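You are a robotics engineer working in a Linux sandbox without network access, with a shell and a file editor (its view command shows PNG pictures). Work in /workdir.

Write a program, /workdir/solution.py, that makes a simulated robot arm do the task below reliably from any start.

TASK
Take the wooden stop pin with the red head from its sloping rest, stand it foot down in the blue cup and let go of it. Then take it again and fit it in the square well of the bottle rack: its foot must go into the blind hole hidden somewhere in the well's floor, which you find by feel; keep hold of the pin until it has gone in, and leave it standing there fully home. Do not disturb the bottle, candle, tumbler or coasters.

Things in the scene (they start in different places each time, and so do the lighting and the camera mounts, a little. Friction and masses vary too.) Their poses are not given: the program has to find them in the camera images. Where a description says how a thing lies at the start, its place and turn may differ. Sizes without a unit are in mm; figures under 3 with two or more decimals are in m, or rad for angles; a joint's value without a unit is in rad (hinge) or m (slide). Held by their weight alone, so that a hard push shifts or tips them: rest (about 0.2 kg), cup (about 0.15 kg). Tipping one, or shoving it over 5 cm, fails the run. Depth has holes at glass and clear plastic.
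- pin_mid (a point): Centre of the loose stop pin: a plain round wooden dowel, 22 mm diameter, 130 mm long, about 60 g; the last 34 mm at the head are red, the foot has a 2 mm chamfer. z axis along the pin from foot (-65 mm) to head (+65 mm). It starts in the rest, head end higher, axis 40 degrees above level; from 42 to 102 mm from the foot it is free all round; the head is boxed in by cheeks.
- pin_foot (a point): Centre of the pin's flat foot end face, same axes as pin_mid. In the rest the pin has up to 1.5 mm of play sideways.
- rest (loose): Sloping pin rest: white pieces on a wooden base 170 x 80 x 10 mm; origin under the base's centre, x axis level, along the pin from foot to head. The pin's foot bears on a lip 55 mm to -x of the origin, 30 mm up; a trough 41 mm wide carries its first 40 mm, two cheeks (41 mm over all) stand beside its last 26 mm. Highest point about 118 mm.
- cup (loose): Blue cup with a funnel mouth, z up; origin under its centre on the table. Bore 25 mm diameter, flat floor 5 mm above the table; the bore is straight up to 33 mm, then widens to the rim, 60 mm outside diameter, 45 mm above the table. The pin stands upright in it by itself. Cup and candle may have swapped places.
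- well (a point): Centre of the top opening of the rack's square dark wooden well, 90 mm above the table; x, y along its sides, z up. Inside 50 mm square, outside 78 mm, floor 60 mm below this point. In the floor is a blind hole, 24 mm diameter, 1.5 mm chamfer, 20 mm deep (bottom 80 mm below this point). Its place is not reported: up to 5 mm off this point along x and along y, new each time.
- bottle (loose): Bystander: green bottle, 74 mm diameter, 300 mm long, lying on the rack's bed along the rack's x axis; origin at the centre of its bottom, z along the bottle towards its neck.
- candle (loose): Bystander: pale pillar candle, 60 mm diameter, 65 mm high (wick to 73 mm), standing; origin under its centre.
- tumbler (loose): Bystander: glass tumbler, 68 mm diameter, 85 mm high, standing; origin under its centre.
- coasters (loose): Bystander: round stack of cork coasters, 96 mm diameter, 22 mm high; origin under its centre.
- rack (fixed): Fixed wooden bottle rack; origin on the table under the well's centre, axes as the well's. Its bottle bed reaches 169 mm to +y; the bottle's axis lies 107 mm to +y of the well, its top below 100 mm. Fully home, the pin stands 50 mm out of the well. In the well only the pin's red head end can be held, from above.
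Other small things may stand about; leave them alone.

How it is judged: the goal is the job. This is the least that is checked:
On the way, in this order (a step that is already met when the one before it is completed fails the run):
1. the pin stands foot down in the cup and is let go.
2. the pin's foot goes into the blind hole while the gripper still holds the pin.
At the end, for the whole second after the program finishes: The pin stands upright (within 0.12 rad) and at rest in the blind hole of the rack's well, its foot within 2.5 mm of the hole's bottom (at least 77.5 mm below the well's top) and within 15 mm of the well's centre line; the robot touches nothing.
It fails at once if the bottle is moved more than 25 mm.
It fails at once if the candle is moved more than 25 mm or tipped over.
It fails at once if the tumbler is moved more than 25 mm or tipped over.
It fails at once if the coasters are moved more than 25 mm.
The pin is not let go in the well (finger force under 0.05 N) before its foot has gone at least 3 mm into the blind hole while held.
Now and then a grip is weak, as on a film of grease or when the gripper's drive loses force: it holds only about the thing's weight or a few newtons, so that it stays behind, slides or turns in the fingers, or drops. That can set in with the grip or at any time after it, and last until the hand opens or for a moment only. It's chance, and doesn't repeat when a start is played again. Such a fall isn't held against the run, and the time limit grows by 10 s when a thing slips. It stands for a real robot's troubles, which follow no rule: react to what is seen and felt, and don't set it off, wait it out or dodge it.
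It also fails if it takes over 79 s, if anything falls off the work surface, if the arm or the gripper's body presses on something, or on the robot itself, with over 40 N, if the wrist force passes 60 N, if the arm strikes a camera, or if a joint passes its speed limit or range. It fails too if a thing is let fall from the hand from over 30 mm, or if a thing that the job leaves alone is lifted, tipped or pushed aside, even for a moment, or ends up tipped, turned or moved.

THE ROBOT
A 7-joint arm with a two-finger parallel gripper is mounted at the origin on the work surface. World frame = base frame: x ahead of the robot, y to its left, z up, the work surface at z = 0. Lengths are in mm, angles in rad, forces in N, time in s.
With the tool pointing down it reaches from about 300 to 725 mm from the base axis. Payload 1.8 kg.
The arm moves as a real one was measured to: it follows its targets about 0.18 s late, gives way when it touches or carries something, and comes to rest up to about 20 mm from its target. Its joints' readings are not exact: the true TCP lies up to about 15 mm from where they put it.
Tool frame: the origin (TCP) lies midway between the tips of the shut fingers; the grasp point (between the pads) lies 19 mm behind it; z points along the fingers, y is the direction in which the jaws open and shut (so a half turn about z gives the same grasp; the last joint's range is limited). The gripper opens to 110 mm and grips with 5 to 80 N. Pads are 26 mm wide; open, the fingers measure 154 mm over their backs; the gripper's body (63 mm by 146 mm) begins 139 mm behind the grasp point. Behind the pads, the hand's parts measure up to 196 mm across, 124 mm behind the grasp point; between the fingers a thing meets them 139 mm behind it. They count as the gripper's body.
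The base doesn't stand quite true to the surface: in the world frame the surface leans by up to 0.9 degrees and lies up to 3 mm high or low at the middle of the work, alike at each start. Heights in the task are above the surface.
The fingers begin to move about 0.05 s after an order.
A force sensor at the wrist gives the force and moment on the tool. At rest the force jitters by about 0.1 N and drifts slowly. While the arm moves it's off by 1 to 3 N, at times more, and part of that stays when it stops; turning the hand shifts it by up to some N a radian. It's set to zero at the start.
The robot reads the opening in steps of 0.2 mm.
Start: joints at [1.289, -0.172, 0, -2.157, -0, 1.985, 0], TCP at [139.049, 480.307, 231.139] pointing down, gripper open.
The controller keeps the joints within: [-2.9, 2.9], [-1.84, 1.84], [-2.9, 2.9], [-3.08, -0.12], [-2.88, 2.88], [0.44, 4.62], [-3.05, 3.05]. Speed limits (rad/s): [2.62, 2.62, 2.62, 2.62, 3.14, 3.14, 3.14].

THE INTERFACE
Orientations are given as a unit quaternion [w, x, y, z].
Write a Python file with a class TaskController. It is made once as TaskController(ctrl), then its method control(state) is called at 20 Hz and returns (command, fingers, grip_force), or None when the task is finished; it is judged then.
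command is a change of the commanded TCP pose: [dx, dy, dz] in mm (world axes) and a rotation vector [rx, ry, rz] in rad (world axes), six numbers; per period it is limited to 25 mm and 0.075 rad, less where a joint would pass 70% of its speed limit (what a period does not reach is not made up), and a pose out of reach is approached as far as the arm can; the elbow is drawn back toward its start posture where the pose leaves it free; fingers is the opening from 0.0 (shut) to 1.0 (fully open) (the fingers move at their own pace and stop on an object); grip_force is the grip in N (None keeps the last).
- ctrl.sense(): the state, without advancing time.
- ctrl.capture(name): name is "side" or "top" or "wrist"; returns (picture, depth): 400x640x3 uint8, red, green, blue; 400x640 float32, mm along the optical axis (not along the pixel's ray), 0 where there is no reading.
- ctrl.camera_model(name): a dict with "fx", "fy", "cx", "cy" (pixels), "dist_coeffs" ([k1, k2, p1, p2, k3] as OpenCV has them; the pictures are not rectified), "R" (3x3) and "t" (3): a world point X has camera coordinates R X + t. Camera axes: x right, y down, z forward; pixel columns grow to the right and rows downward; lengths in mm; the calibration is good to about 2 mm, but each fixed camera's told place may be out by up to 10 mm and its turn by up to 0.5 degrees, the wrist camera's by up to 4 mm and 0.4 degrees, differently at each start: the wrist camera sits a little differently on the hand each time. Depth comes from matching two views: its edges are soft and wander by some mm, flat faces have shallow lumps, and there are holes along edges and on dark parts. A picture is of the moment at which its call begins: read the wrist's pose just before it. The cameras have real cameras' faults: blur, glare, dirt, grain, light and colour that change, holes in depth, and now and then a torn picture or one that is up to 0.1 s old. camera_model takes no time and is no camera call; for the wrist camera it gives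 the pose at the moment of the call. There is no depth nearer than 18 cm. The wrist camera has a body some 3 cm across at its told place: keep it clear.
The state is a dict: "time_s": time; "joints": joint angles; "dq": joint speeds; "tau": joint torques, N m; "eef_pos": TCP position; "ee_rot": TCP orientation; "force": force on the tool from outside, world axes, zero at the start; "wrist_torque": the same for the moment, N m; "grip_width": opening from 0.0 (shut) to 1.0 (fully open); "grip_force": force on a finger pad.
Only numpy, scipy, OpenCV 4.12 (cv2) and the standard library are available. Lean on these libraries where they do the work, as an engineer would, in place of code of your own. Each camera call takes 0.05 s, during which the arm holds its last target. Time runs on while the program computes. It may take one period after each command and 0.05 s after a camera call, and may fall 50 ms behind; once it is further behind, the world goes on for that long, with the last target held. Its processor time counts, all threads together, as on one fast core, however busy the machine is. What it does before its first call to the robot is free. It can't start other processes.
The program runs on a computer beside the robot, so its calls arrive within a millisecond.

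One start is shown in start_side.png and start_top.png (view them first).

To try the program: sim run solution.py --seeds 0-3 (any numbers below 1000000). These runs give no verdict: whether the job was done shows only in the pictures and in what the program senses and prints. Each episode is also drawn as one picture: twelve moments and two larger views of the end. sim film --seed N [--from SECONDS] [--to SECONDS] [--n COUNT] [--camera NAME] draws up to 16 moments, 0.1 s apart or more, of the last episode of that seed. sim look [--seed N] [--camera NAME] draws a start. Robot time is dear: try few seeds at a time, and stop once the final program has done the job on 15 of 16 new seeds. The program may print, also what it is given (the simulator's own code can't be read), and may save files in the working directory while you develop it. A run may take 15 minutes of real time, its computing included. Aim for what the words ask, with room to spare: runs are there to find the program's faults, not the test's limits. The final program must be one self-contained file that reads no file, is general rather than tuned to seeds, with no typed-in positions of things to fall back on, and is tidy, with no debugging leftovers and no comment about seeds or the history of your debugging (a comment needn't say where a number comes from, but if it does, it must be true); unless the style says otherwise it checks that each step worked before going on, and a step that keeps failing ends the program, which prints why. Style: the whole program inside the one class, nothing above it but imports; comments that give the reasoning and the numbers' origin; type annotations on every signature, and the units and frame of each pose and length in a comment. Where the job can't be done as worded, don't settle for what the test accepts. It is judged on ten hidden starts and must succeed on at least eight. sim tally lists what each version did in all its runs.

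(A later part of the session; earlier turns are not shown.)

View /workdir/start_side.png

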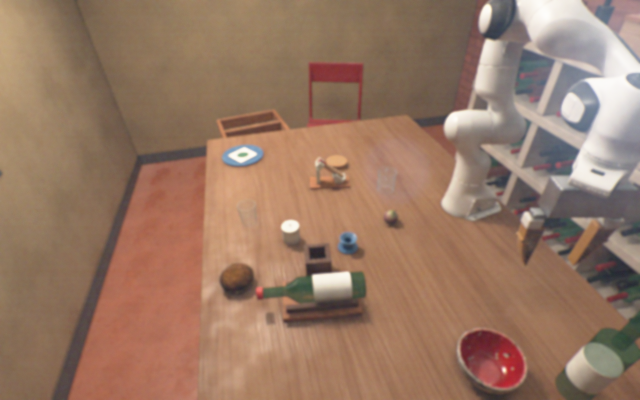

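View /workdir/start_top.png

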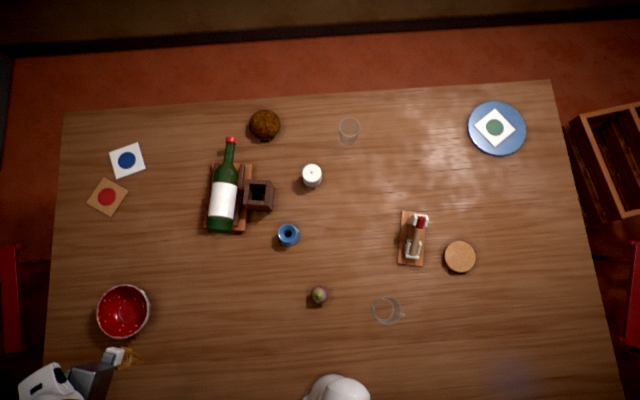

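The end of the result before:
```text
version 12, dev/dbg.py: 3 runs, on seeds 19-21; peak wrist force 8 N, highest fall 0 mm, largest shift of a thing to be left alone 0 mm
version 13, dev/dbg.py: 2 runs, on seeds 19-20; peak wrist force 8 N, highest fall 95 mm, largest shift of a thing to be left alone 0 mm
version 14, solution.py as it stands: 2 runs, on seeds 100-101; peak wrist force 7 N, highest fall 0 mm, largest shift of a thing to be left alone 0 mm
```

```bash
cd /workdir && time sim run solution.py --seeds 102-106; sim tally | tail -1
```

```text
seed 102: ran (36.8 s)
  peaks (forces smoothed over 0.04 s; joint_speed as a share of its limit): {'wrist_N': 6.49, 'joint_speed': 0.33}
  printed:
    Done: the pin stands fully home in the hole.
seed 103: ran (37.2 s)
  peaks (forces smoothed over 0.04 s; joint_speed as a share of its limit): {'wrist_N': 6.19, 'joint_speed': 0.4}
  printed:
    Done: the pin stands fully home in the hole.
seed 104: ran (33.9 s)
  peaks (forces smoothed over 0.04 s; joint_speed as a share of its limit): {'wrist_N': 7.28, 'joint_speed': 0.42}
  printed:
    Done: the pin stands fully home in the hole.
seed 105: ran (36.25 s)
  peaks (forces smoothed over 0.04 s; joint_speed as a share of its limit): {'wrist_N': 7.47, 'joint_speed': 0.39}
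  printed:
    Done: the pin stands fully home in the hole.
seed 106: ran (39.35 s)
  peaks (forces smoothed over 0.04 s; joint_speed as a share of its limit): {'wrist_N': 8.46, 'joint_speed': 0.41}
  printed:
    Done: the pin stands fully home in the hole.
seed 102 drawn, picture: /workdir/pics/film_68_102.png
seed 103 drawn, picture: /workdir/pics/film_68_103.png
seed 104 drawn, picture: /workdir/pics/film_68_104.png
seed 105 drawn, picture: /workdir/pics/film_68_105.png
seed 106 drawn, picture: /workdir/pics/film_68_106.png
5 run
version 14, solution.py as it stands: 7 runs, on seeds 100-106; peak wrist force 8 N, highest fall 0 mm, largest shift of a thing to be left alone 1 mm

real	7m40.622s
user	0m0.072s
sys	0m0.022s
```

```bash
cd /workdir && python3 - <<'E'
import cv2,numpy as np
ims=[cv2.imread(f'pics/film_68_{s}.png') for s in range(102,107)]
print(ims[0].shape)
rows=[]
for s,im in zip(range(102,107),ims):
    cup=im[225:450,300:900]  # moments 6,7
    end=cv2.resize(im[675:],(900,338),interpolation=cv2.INTER_AREA)
    c=np.zeros((338,600,3),np.uint8); c[:225]=cup
    cv2.putText(c,f'seed {s}',(10,290),0,1,(255,255,255),2)
    rows.append(np.hstack([c,end]))
cv2.imwrite('dev/m.png',np.vstack(rows))
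E
sim film --seed 102 --n 2 --camera top; sim --help | head -30
```

View /workdir/dev/m.png

```text
(1125, 1200, 3)
picture: /workdir/pics/part_3_102.png
usage: sim [-h] {run,look,film,tally} ...

positional arguments:
  {run,look,film,tally}

options:
  -h, --help            show this help message and exit
```

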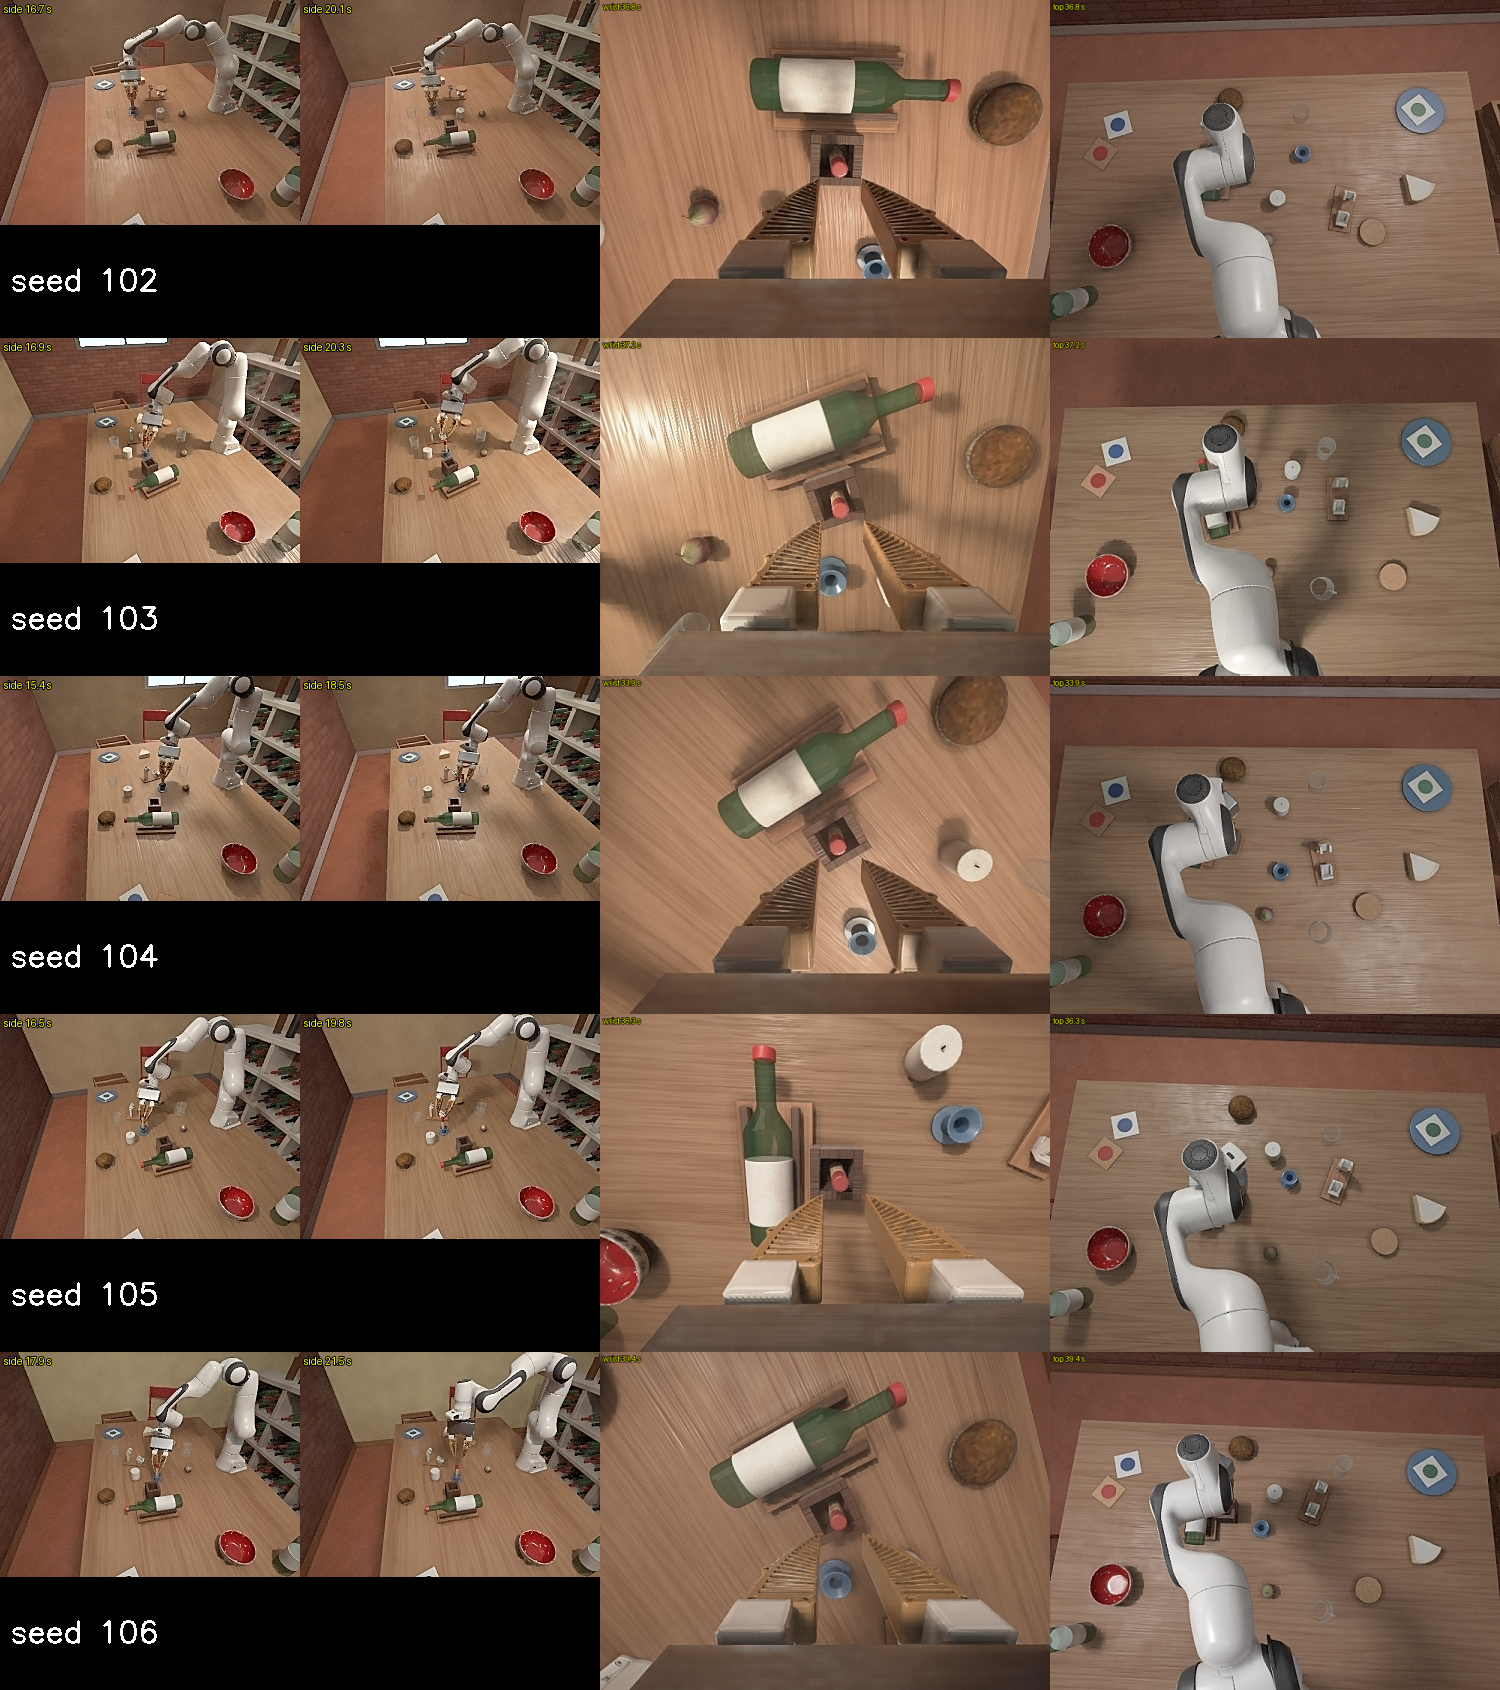

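```bash
cd /workdir && for s in 103 104 105 106; do sim film --seed $s --n 2 --camera top; done; python3 -c "
import cv2;print(cv2.imread('pics/part_3_102.png').shape)"; ls pics | grep part
```

View /workdir/pics/part_3_102.png

```text
picture: /workdir/pics/part_4_103.png
picture: /workdir/pics/part_5_104.png
picture: /workdir/pics/part_6_105.png
picture: /workdir/pics/part_7_106.png
(450, 1200, 3)
part_0_6.png
part_1_5.png
part_2_12.png
part_3_102.png
part_4_103.png
part_5_104.png
part_6_105.png
part_7_106.png
```

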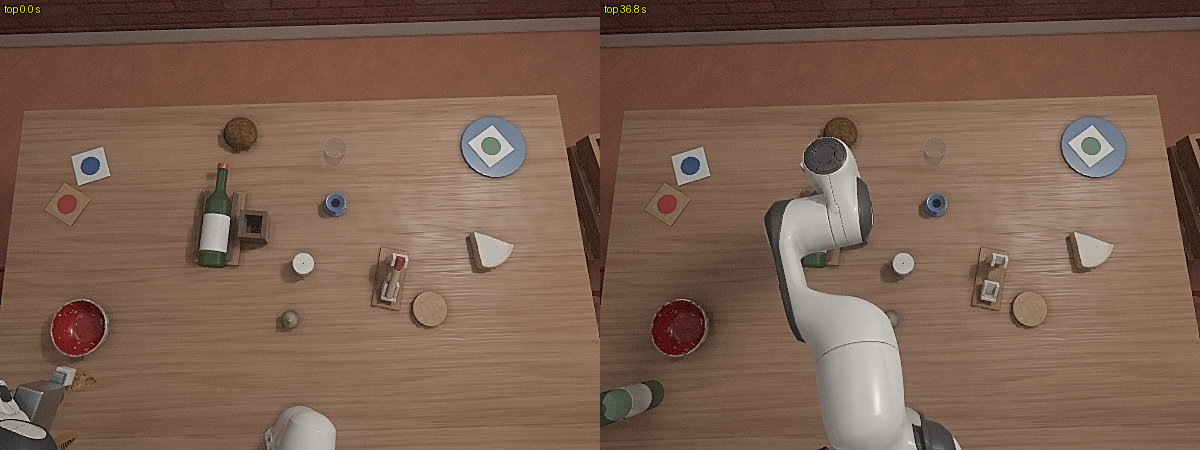

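```bash
cd /workdir && cat > dev/flow.py <<'E'
import cv2,numpy as np,sys
rows=[]
for f in sys.argv[1:]:
    im=cv2.imread(f); a,b=im[:,:600],im[:,600:]
    def hp(x):
        g=np.log(cv2.GaussianBlur(cv2.cvtColor(x,6).astype(np.float32),(0,0),0.9)+10)
        return g-cv2.GaussianBlur(g,(0,0),4)
    A,B=hp(a),hp(b)
    M=(A+B)/2
    gx=cv2.Sobel(M,5,1,0,ksize=3)/8; gy=cv2.Sobel(M,5,0,1,ksize=3)/8; d=A-B
    bl=lambda x:cv2.GaussianBlur(x,(0,0),6)
    xx,xy,yy,xd,yd=bl(gx*gx),bl(gx*gy),bl(gy*gy),bl(gx*d),bl(gy*d)
    e=2e-4; det=(xx+e)*(yy+e)-xy*xy
    u=((yy+e)*xd-xy*yd)/det; v=((xx+e)*yd-xy*xd)/det
    m=cv2.applyColorMap(np.clip(np.hypot(u,v)/0.6*255,0,255).astype(np.uint8),cv2.COLORMAP_INFERNO)
    rows.append(np.hstack([a,b,m]).reshape(450,3,600,3)[80:370,:,150:520].reshape(290,-1,3))
cv2.imwrite('dev/m.png',np.vstack(rows))
E
python3 dev/flow.py pics/part_[3-7]_10*.png
```

View /workdir/dev/m.png

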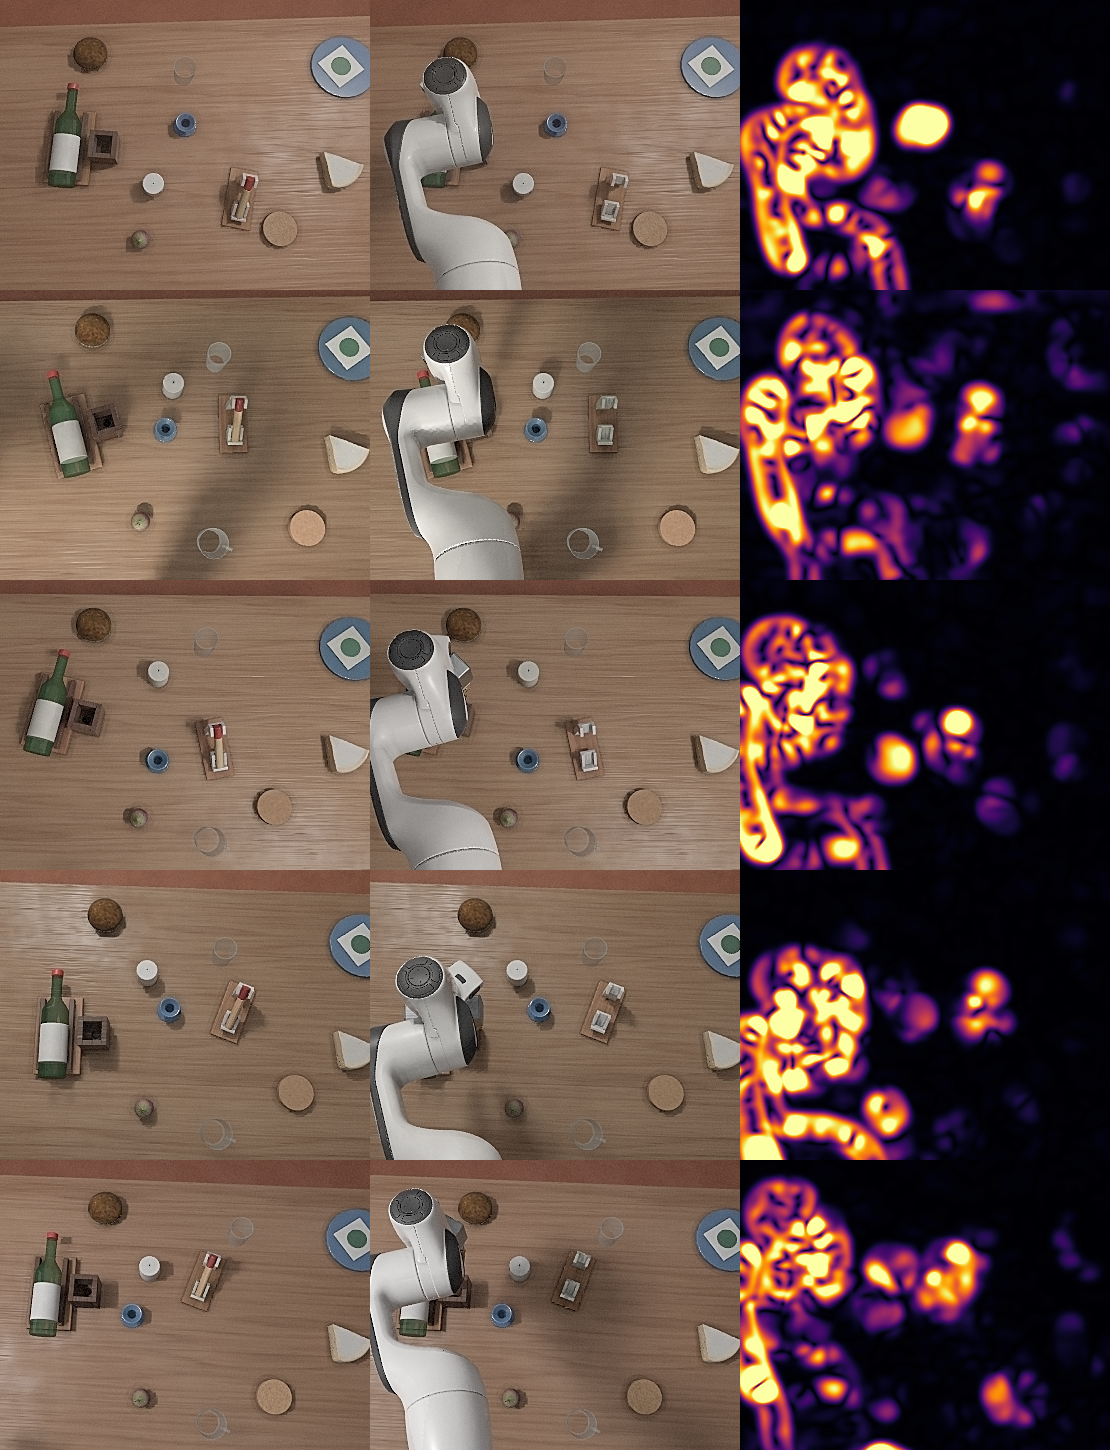

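```bash
cd /workdir && cat > dev/flow2.py <<'E'
import cv2,numpy as np
P={102:dict(cup=(186,125),candle=(153,184),rest=(241,198),coast=(279,229)),
103:dict(cup=(165,429-290),candle=(173,385-290),rest=(234,423-290),coast=(307,527-290)),
104:dict(cup=(158,760-580),candle=(158,673-580),rest=(215,748-580),coast=(274,806-580)),
105:dict(cup=(169,1009-870),candle=(147,973-870),rest=(235,1012-870),coast=(295,1092-870)),
106:dict(cup=(132,1315-1160),candle=(149,1268-1160),rest=(204,1277-1160),coast=(274,1396-1160))}
import glob
tiles=[]
for s,d in P.items():
    im=cv2.imread(glob.glob(f'pics/part_*_{s}.png')[0]).astype(np.float32)
    def feat(x):
        x=cv2.GaussianBlur(x,(0,0),0.8)+8
        return np.log(x[...,0]/x[...,2])  # chroma: insensitive to shadows
    A,B=feat(im[:,:600]),feat(im[:,600:]); out=[];row=[]
    for k,(x,y) in d.items():
        x+=150;y+=80;r=36 if k=='rest' else 22 if k=='coast' else 15
        a,b=A[y-r:y+r,x-r:x+r].copy(),B[y-r:y+r,x-r:x+r].copy()
        w=np.eye(2,3,dtype=np.float32)
        if k!='rest':
            cv2.findTransformECC(a,b,w,cv2.MOTION_TRANSLATION,(3,100,1e-6),None,1)
            out.append(f'{k} {2.65*np.hypot(*w[:,2]):.1f}')
        else:
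            for o in (0,600): row.append(cv2.resize(im[y-r:y+r,x-r+o:x+r+o],None,fx=4,fy=4,interpolation=cv2.INTER_CUBIC))
            g=[cv2.cvtColor(t,6) for t in row]; g=[t/np.median(t) for t in g]
            row.append(np.repeat((128+300*(g[0]-g[1]))[...,None],3,2))
    tiles.append(np.vstack(row))
    print(s,out)
cv2.imwrite('dev/m.png',np.clip(np.hstack(tiles),0,255).astype(np.uint8))
E
python3 dev/flow2.py
```

View /workdir/dev/m.png

```text
102 ['cup 2.3', 'candle 0.4', 'coast 0.1']
103 ['cup 1.3', 'candle 0.3', 'coast 0.1']
104 ['cup 1.0', 'candle 0.3', 'coast 0.2']
105 ['cup 0.4', 'candle 0.3', 'coast 0.1']
106 ['cup 0.4', 'candle 0.7', 'coast 0.3']
```

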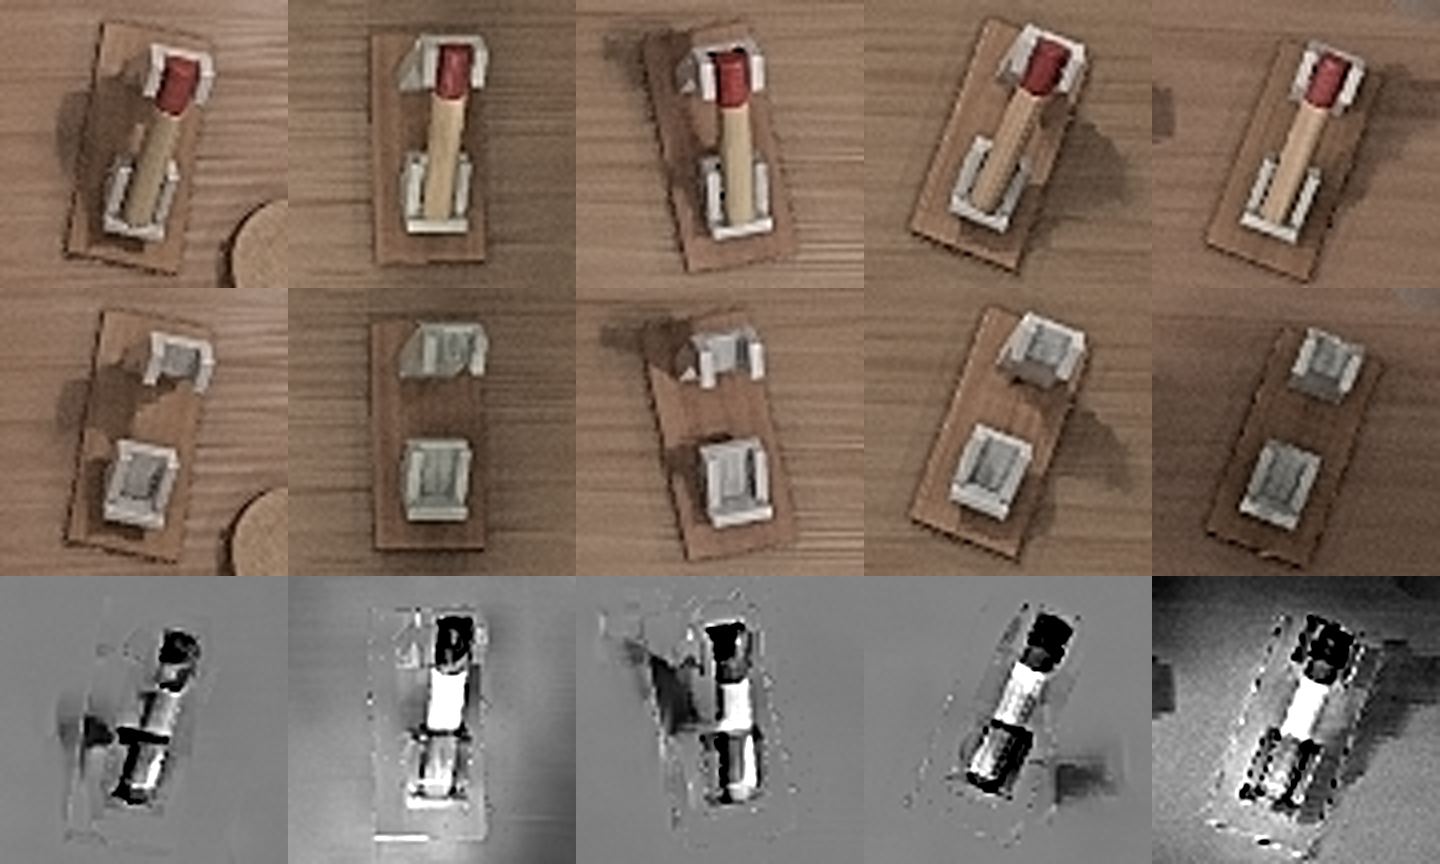

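```bash
cd /workdir && time sim run solution.py --seeds 107-111; sim tally | tail -1
```

```text
seed 107: ran (39.1 s)
  peaks (forces smoothed over 0.04 s; joint_speed as a share of its limit): {'wrist_N': 6.67, 'joint_speed': 0.39}
  printed:
    Done: the pin stands fully home in the hole.
seed 108: ran (55.85 s)
  peaks (forces smoothed over 0.04 s; joint_speed as a share of its limit): {'wrist_N': 6.63, 'joint_speed': 0.39}
  printed:
    Trying again: the grip gave way on the way to the well.
    Done: the pin stands fully home in the hole.
seed 109: ran (36.6 s)
  peaks (forces smoothed over 0.04 s; joint_speed as a share of its limit): {'wrist_N': 6.77, 'joint_speed': 0.38}
  printed:
    Done: the pin stands fully home in the hole.
seed 110: ran (40.45 s)
  peaks (forces smoothed over 0.04 s; joint_speed as a share of its limit): {'wrist_N': 6.89, 'joint_speed': 0.38}
  printed:
    Done: the pin stands fully home in the hole.
seed 111: ran (36.15 s)
  peaks (forces smoothed over 0.04 s; joint_speed as a share of its limit): {'wrist_N': 6.38, 'joint_speed': 0.41}
  printed:
    Done: the pin stands fully home in the hole.
seed 107 drawn, picture: /workdir/pics/film_73_107.png
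seed 108 drawn, picture: /workdir/pics/film_73_108.png
seed 109 drawn, picture: /workdir/pics/film_73_109.png
seed 110 drawn, picture: /workdir/pics/film_73_110.png
seed 111 drawn, picture: /workdir/pics/film_73_111.png
5 run
version 14, solution.py as it stands: 12 runs, on seeds 100-111; peak wrist force 8 N, highest fall 0 mm, largest shift of a thing to be left alone 2 mm

real	8m3.574s
user	0m0.066s
sys	0m0.031s
```

```bash
cd /workdir && cat > dev/sheet.py <<'E'
import cv2,numpy as np,sys
rows=[]
for f in sys.argv[1:]:
    im=cv2.imread(f)
    end=cv2.resize(im[675:],(900,338),interpolation=cv2.INTER_AREA)
    c=np.zeros((338,600,3),np.uint8); c[:225]=im[225:450,300:900]
    cv2.putText(c,f[5:],(10,290),0,1,(255,255,255),2)
    rows.append(np.hstack([c,end]))
cv2.imwrite('dev/m.png',np.vstack(rows))
E
python3 dev/sheet.py pics/film_73_1{07,09,10,11}.png; F=""; for s in 107 108 109 110 111; do F="$F $(sim film --seed $s --n 2 --camera top | cut -d' ' -f2)"; done; cp dev/m.png dev/m1.png; python3 dev/flow.py $F
```

View /workdir/dev/m1.png

View /workdir/pics/film_73_108.png

View /workdir/dev/m.png

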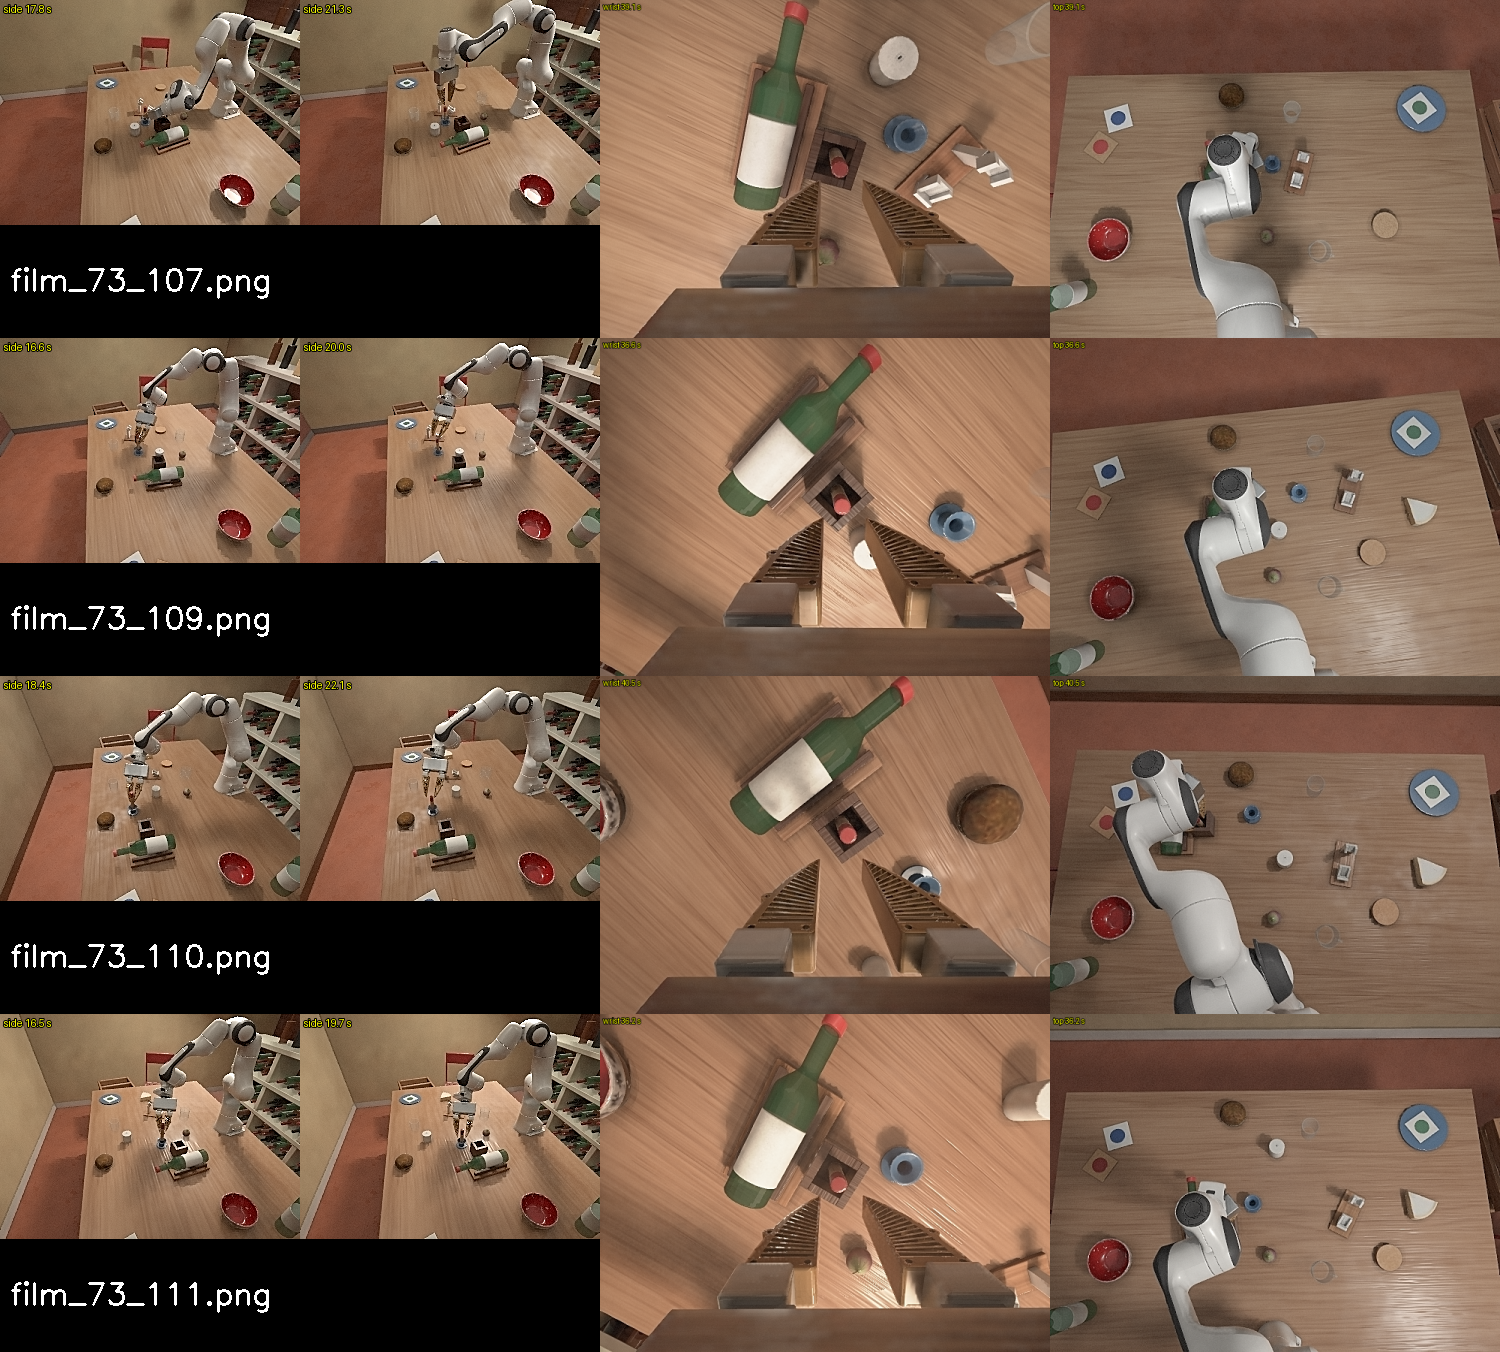

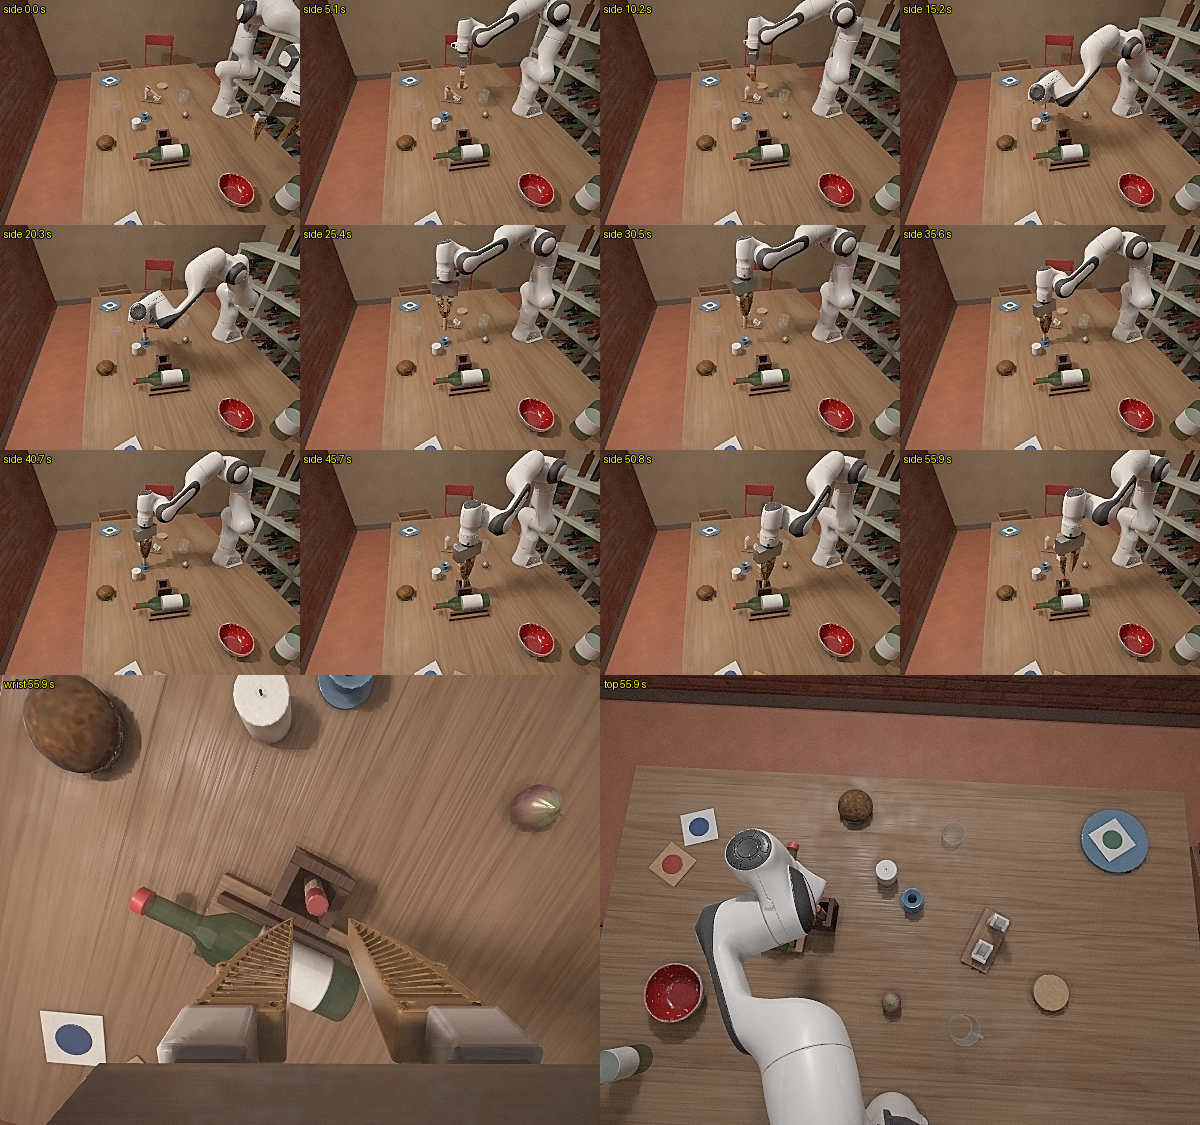

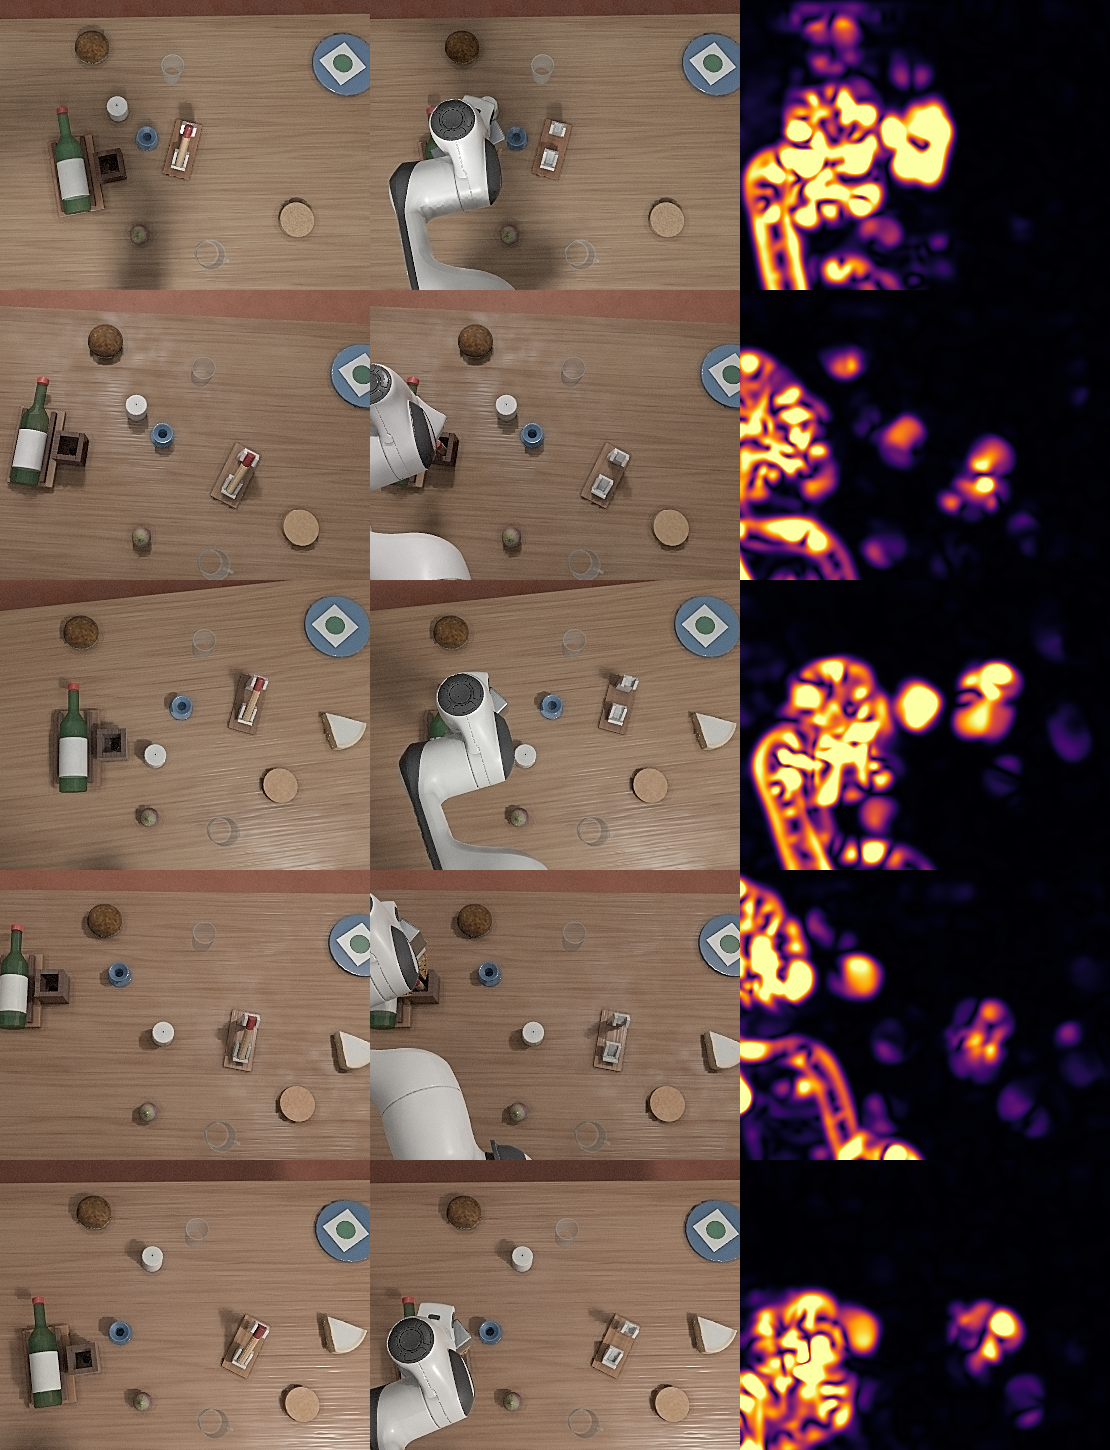

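```bash
cd /workdir && sim run solution.py --seeds 112-115; sim tally | tail -1; python3 dev/sheet.py $(ls -t pics/film_*_11[2-5].png | sort); cp dev/m.png dev/m1.png; F=""; for s in 112 113 114 115; do F="$F $(sim film --seed $s --n 2 --camera top | cut -d' ' -f2)"; done; python3 dev/flow.py $F
```

```text
seed 112: ran (39.65 s)
  peaks (forces smoothed over 0.04 s; joint_speed as a share of its limit): {'wrist_N': 7.02, 'joint_speed': 0.39}
  printed:
    Done: the pin stands fully home in the hole.
seed 113: ran (37.5 s)
  peaks (forces smoothed over 0.04 s; joint_speed as a share of its limit): {'wrist_N': 6.68, 'joint_speed': 0.42}
  printed:
    Done: the pin stands fully home in the hole.
seed 114: ran (36.65 s)
  peaks (forces smoothed over 0.04 s; joint_speed as a share of its limit): {'wrist_N': 5.89, 'joint_speed': 0.38}
  printed:
    Done: the pin stands fully home in the hole.
seed 115: ran (38.3 s)
  peaks (forces smoothed over 0.04 s; joint_speed as a share of its limit): {'wrist_N': 5.58, 'joint_speed': 0.37}
  printed:
    Done: the pin stands fully home in the hole.
seed 112 drawn, picture: /workdir/pics/film_77_112.png
seed 113 drawn, picture: /workdir/pics/film_77_113.png
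seed 114 drawn, picture: /workdir/pics/film_77_114.png
seed 115 drawn, picture: /workdir/pics/film_77_115.png
4 run
version 14, solution.py as it stands: 16 runs, on seeds 100-115; peak wrist force 8 N, highest fall 0 mm, largest shift of a thing to be left alone 2 mm
```

View /workdir/dev/m1.png

View /workdir/dev/m.png

```bash
cd /workdir && grep -nE "seed|open\(|debug|pickle|TODO" solution.py; grep -n "print(" solution.py; wc -l solution.py
```

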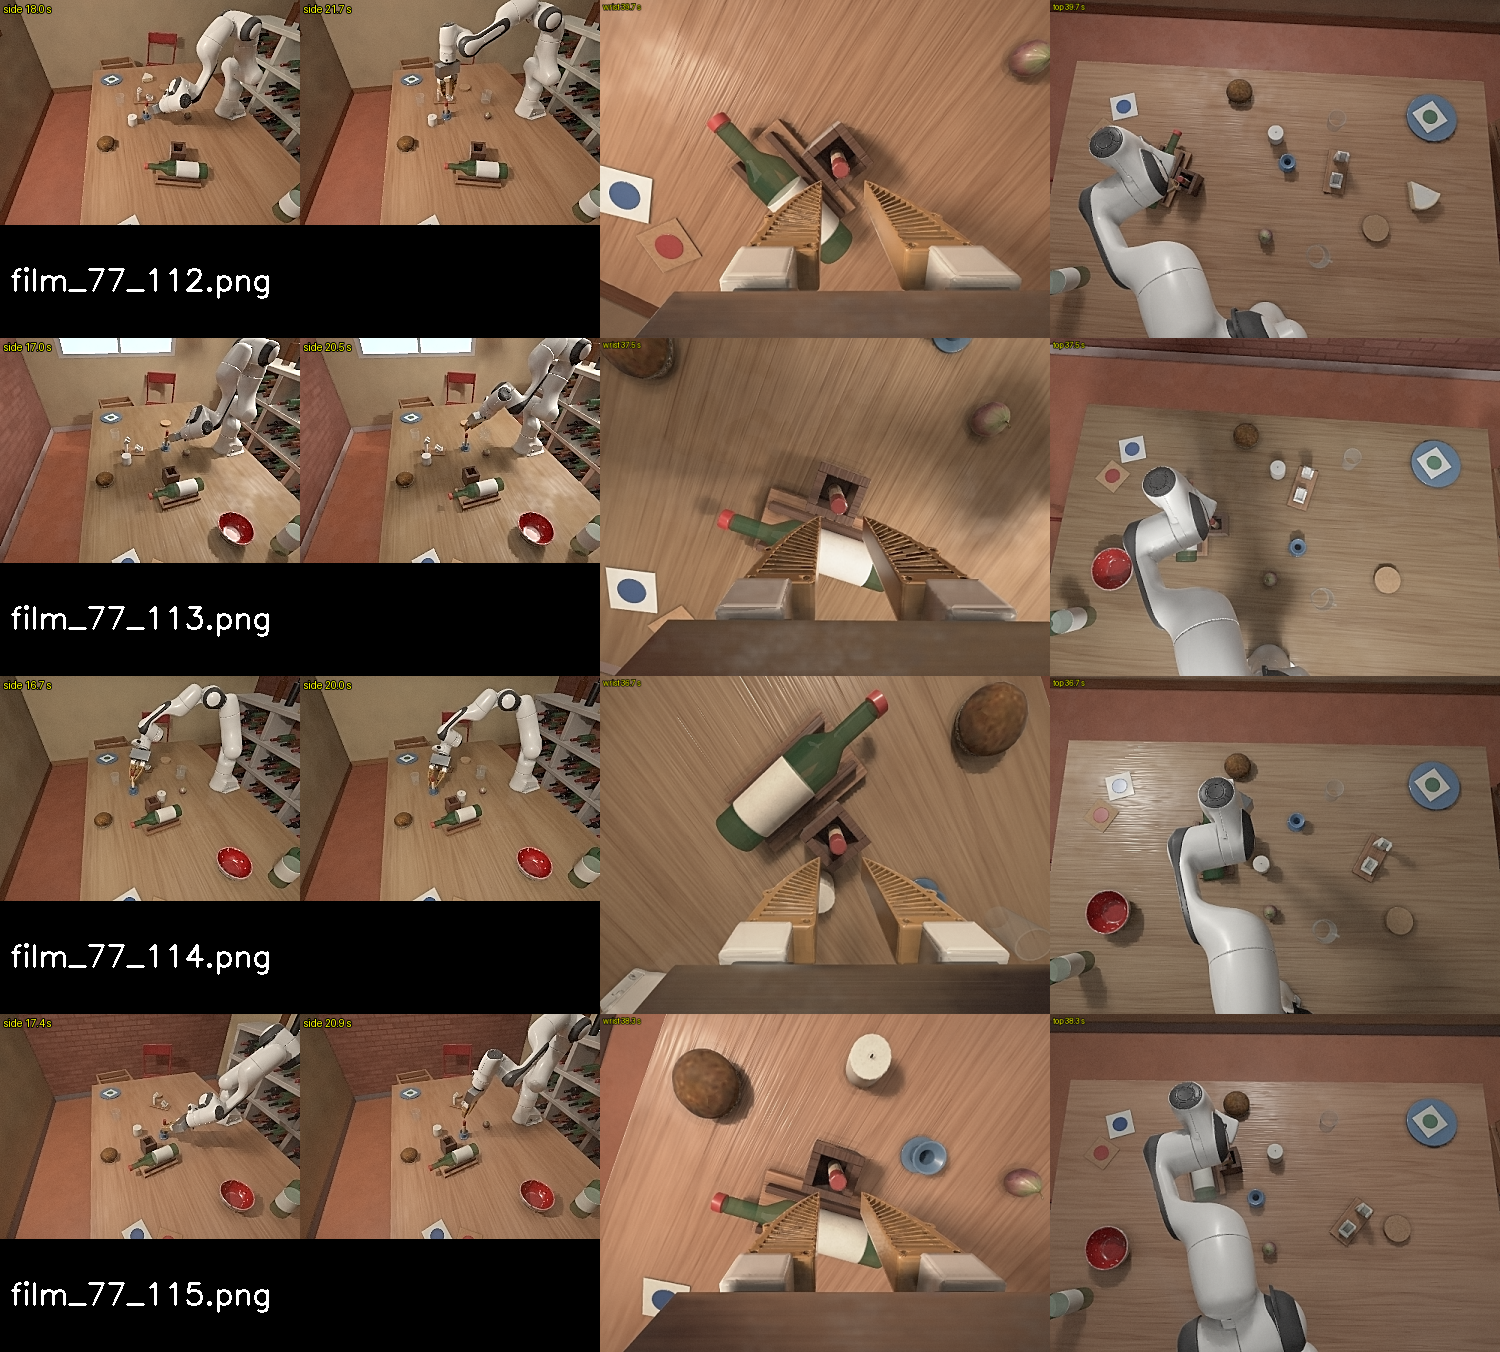

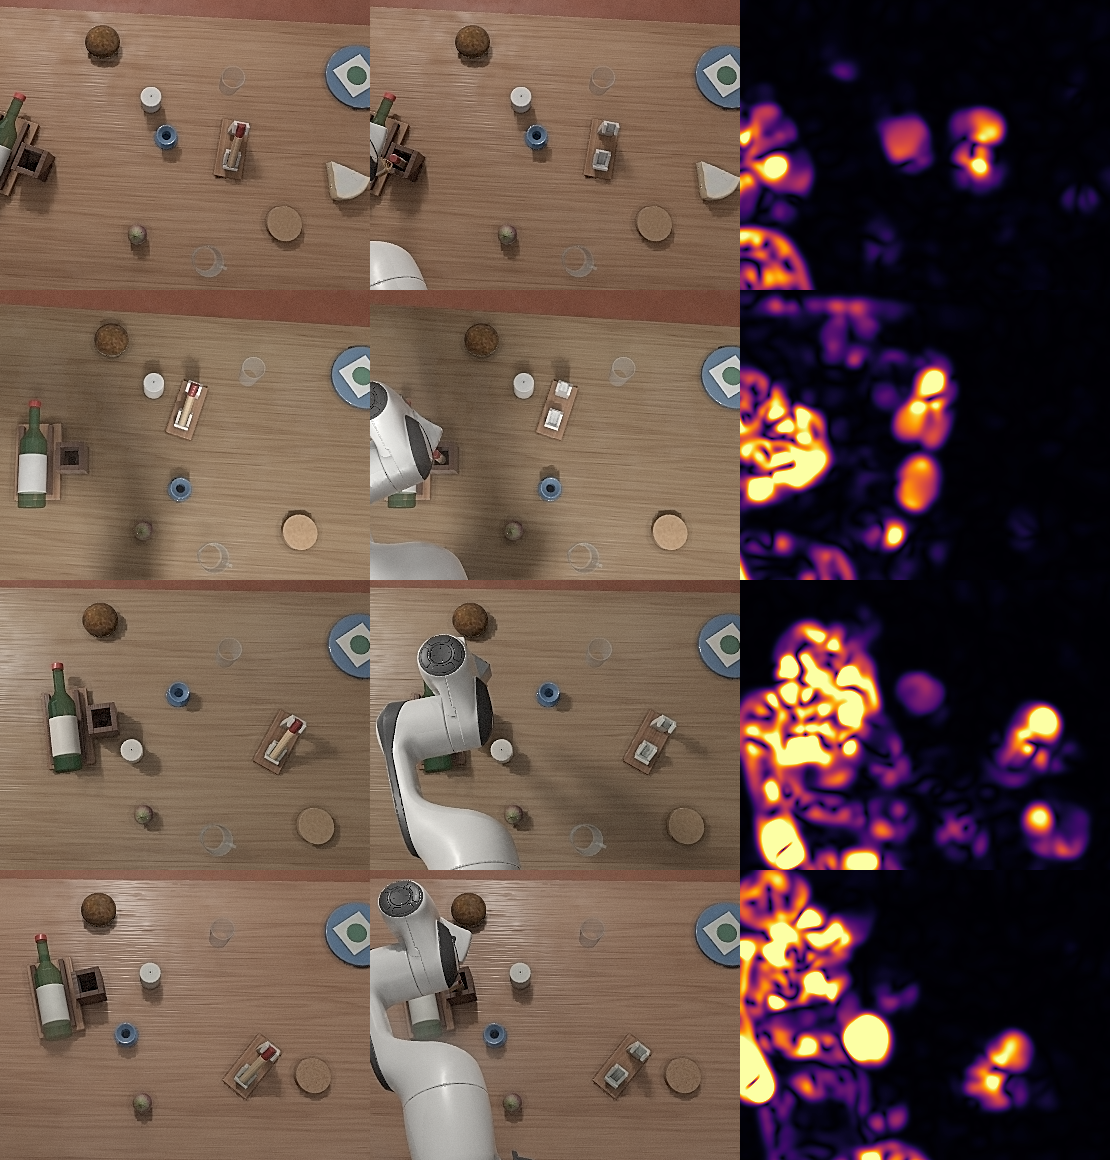

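```text
145:                        print("Done: the pin stands fully home in the hole.")
157:                    print(f"Giving up: {setback}, four times over.")
159:                print(f"Trying again: {setback}.")
432:            print(f"While backing off: {setback}.")
1184 solution.py
```

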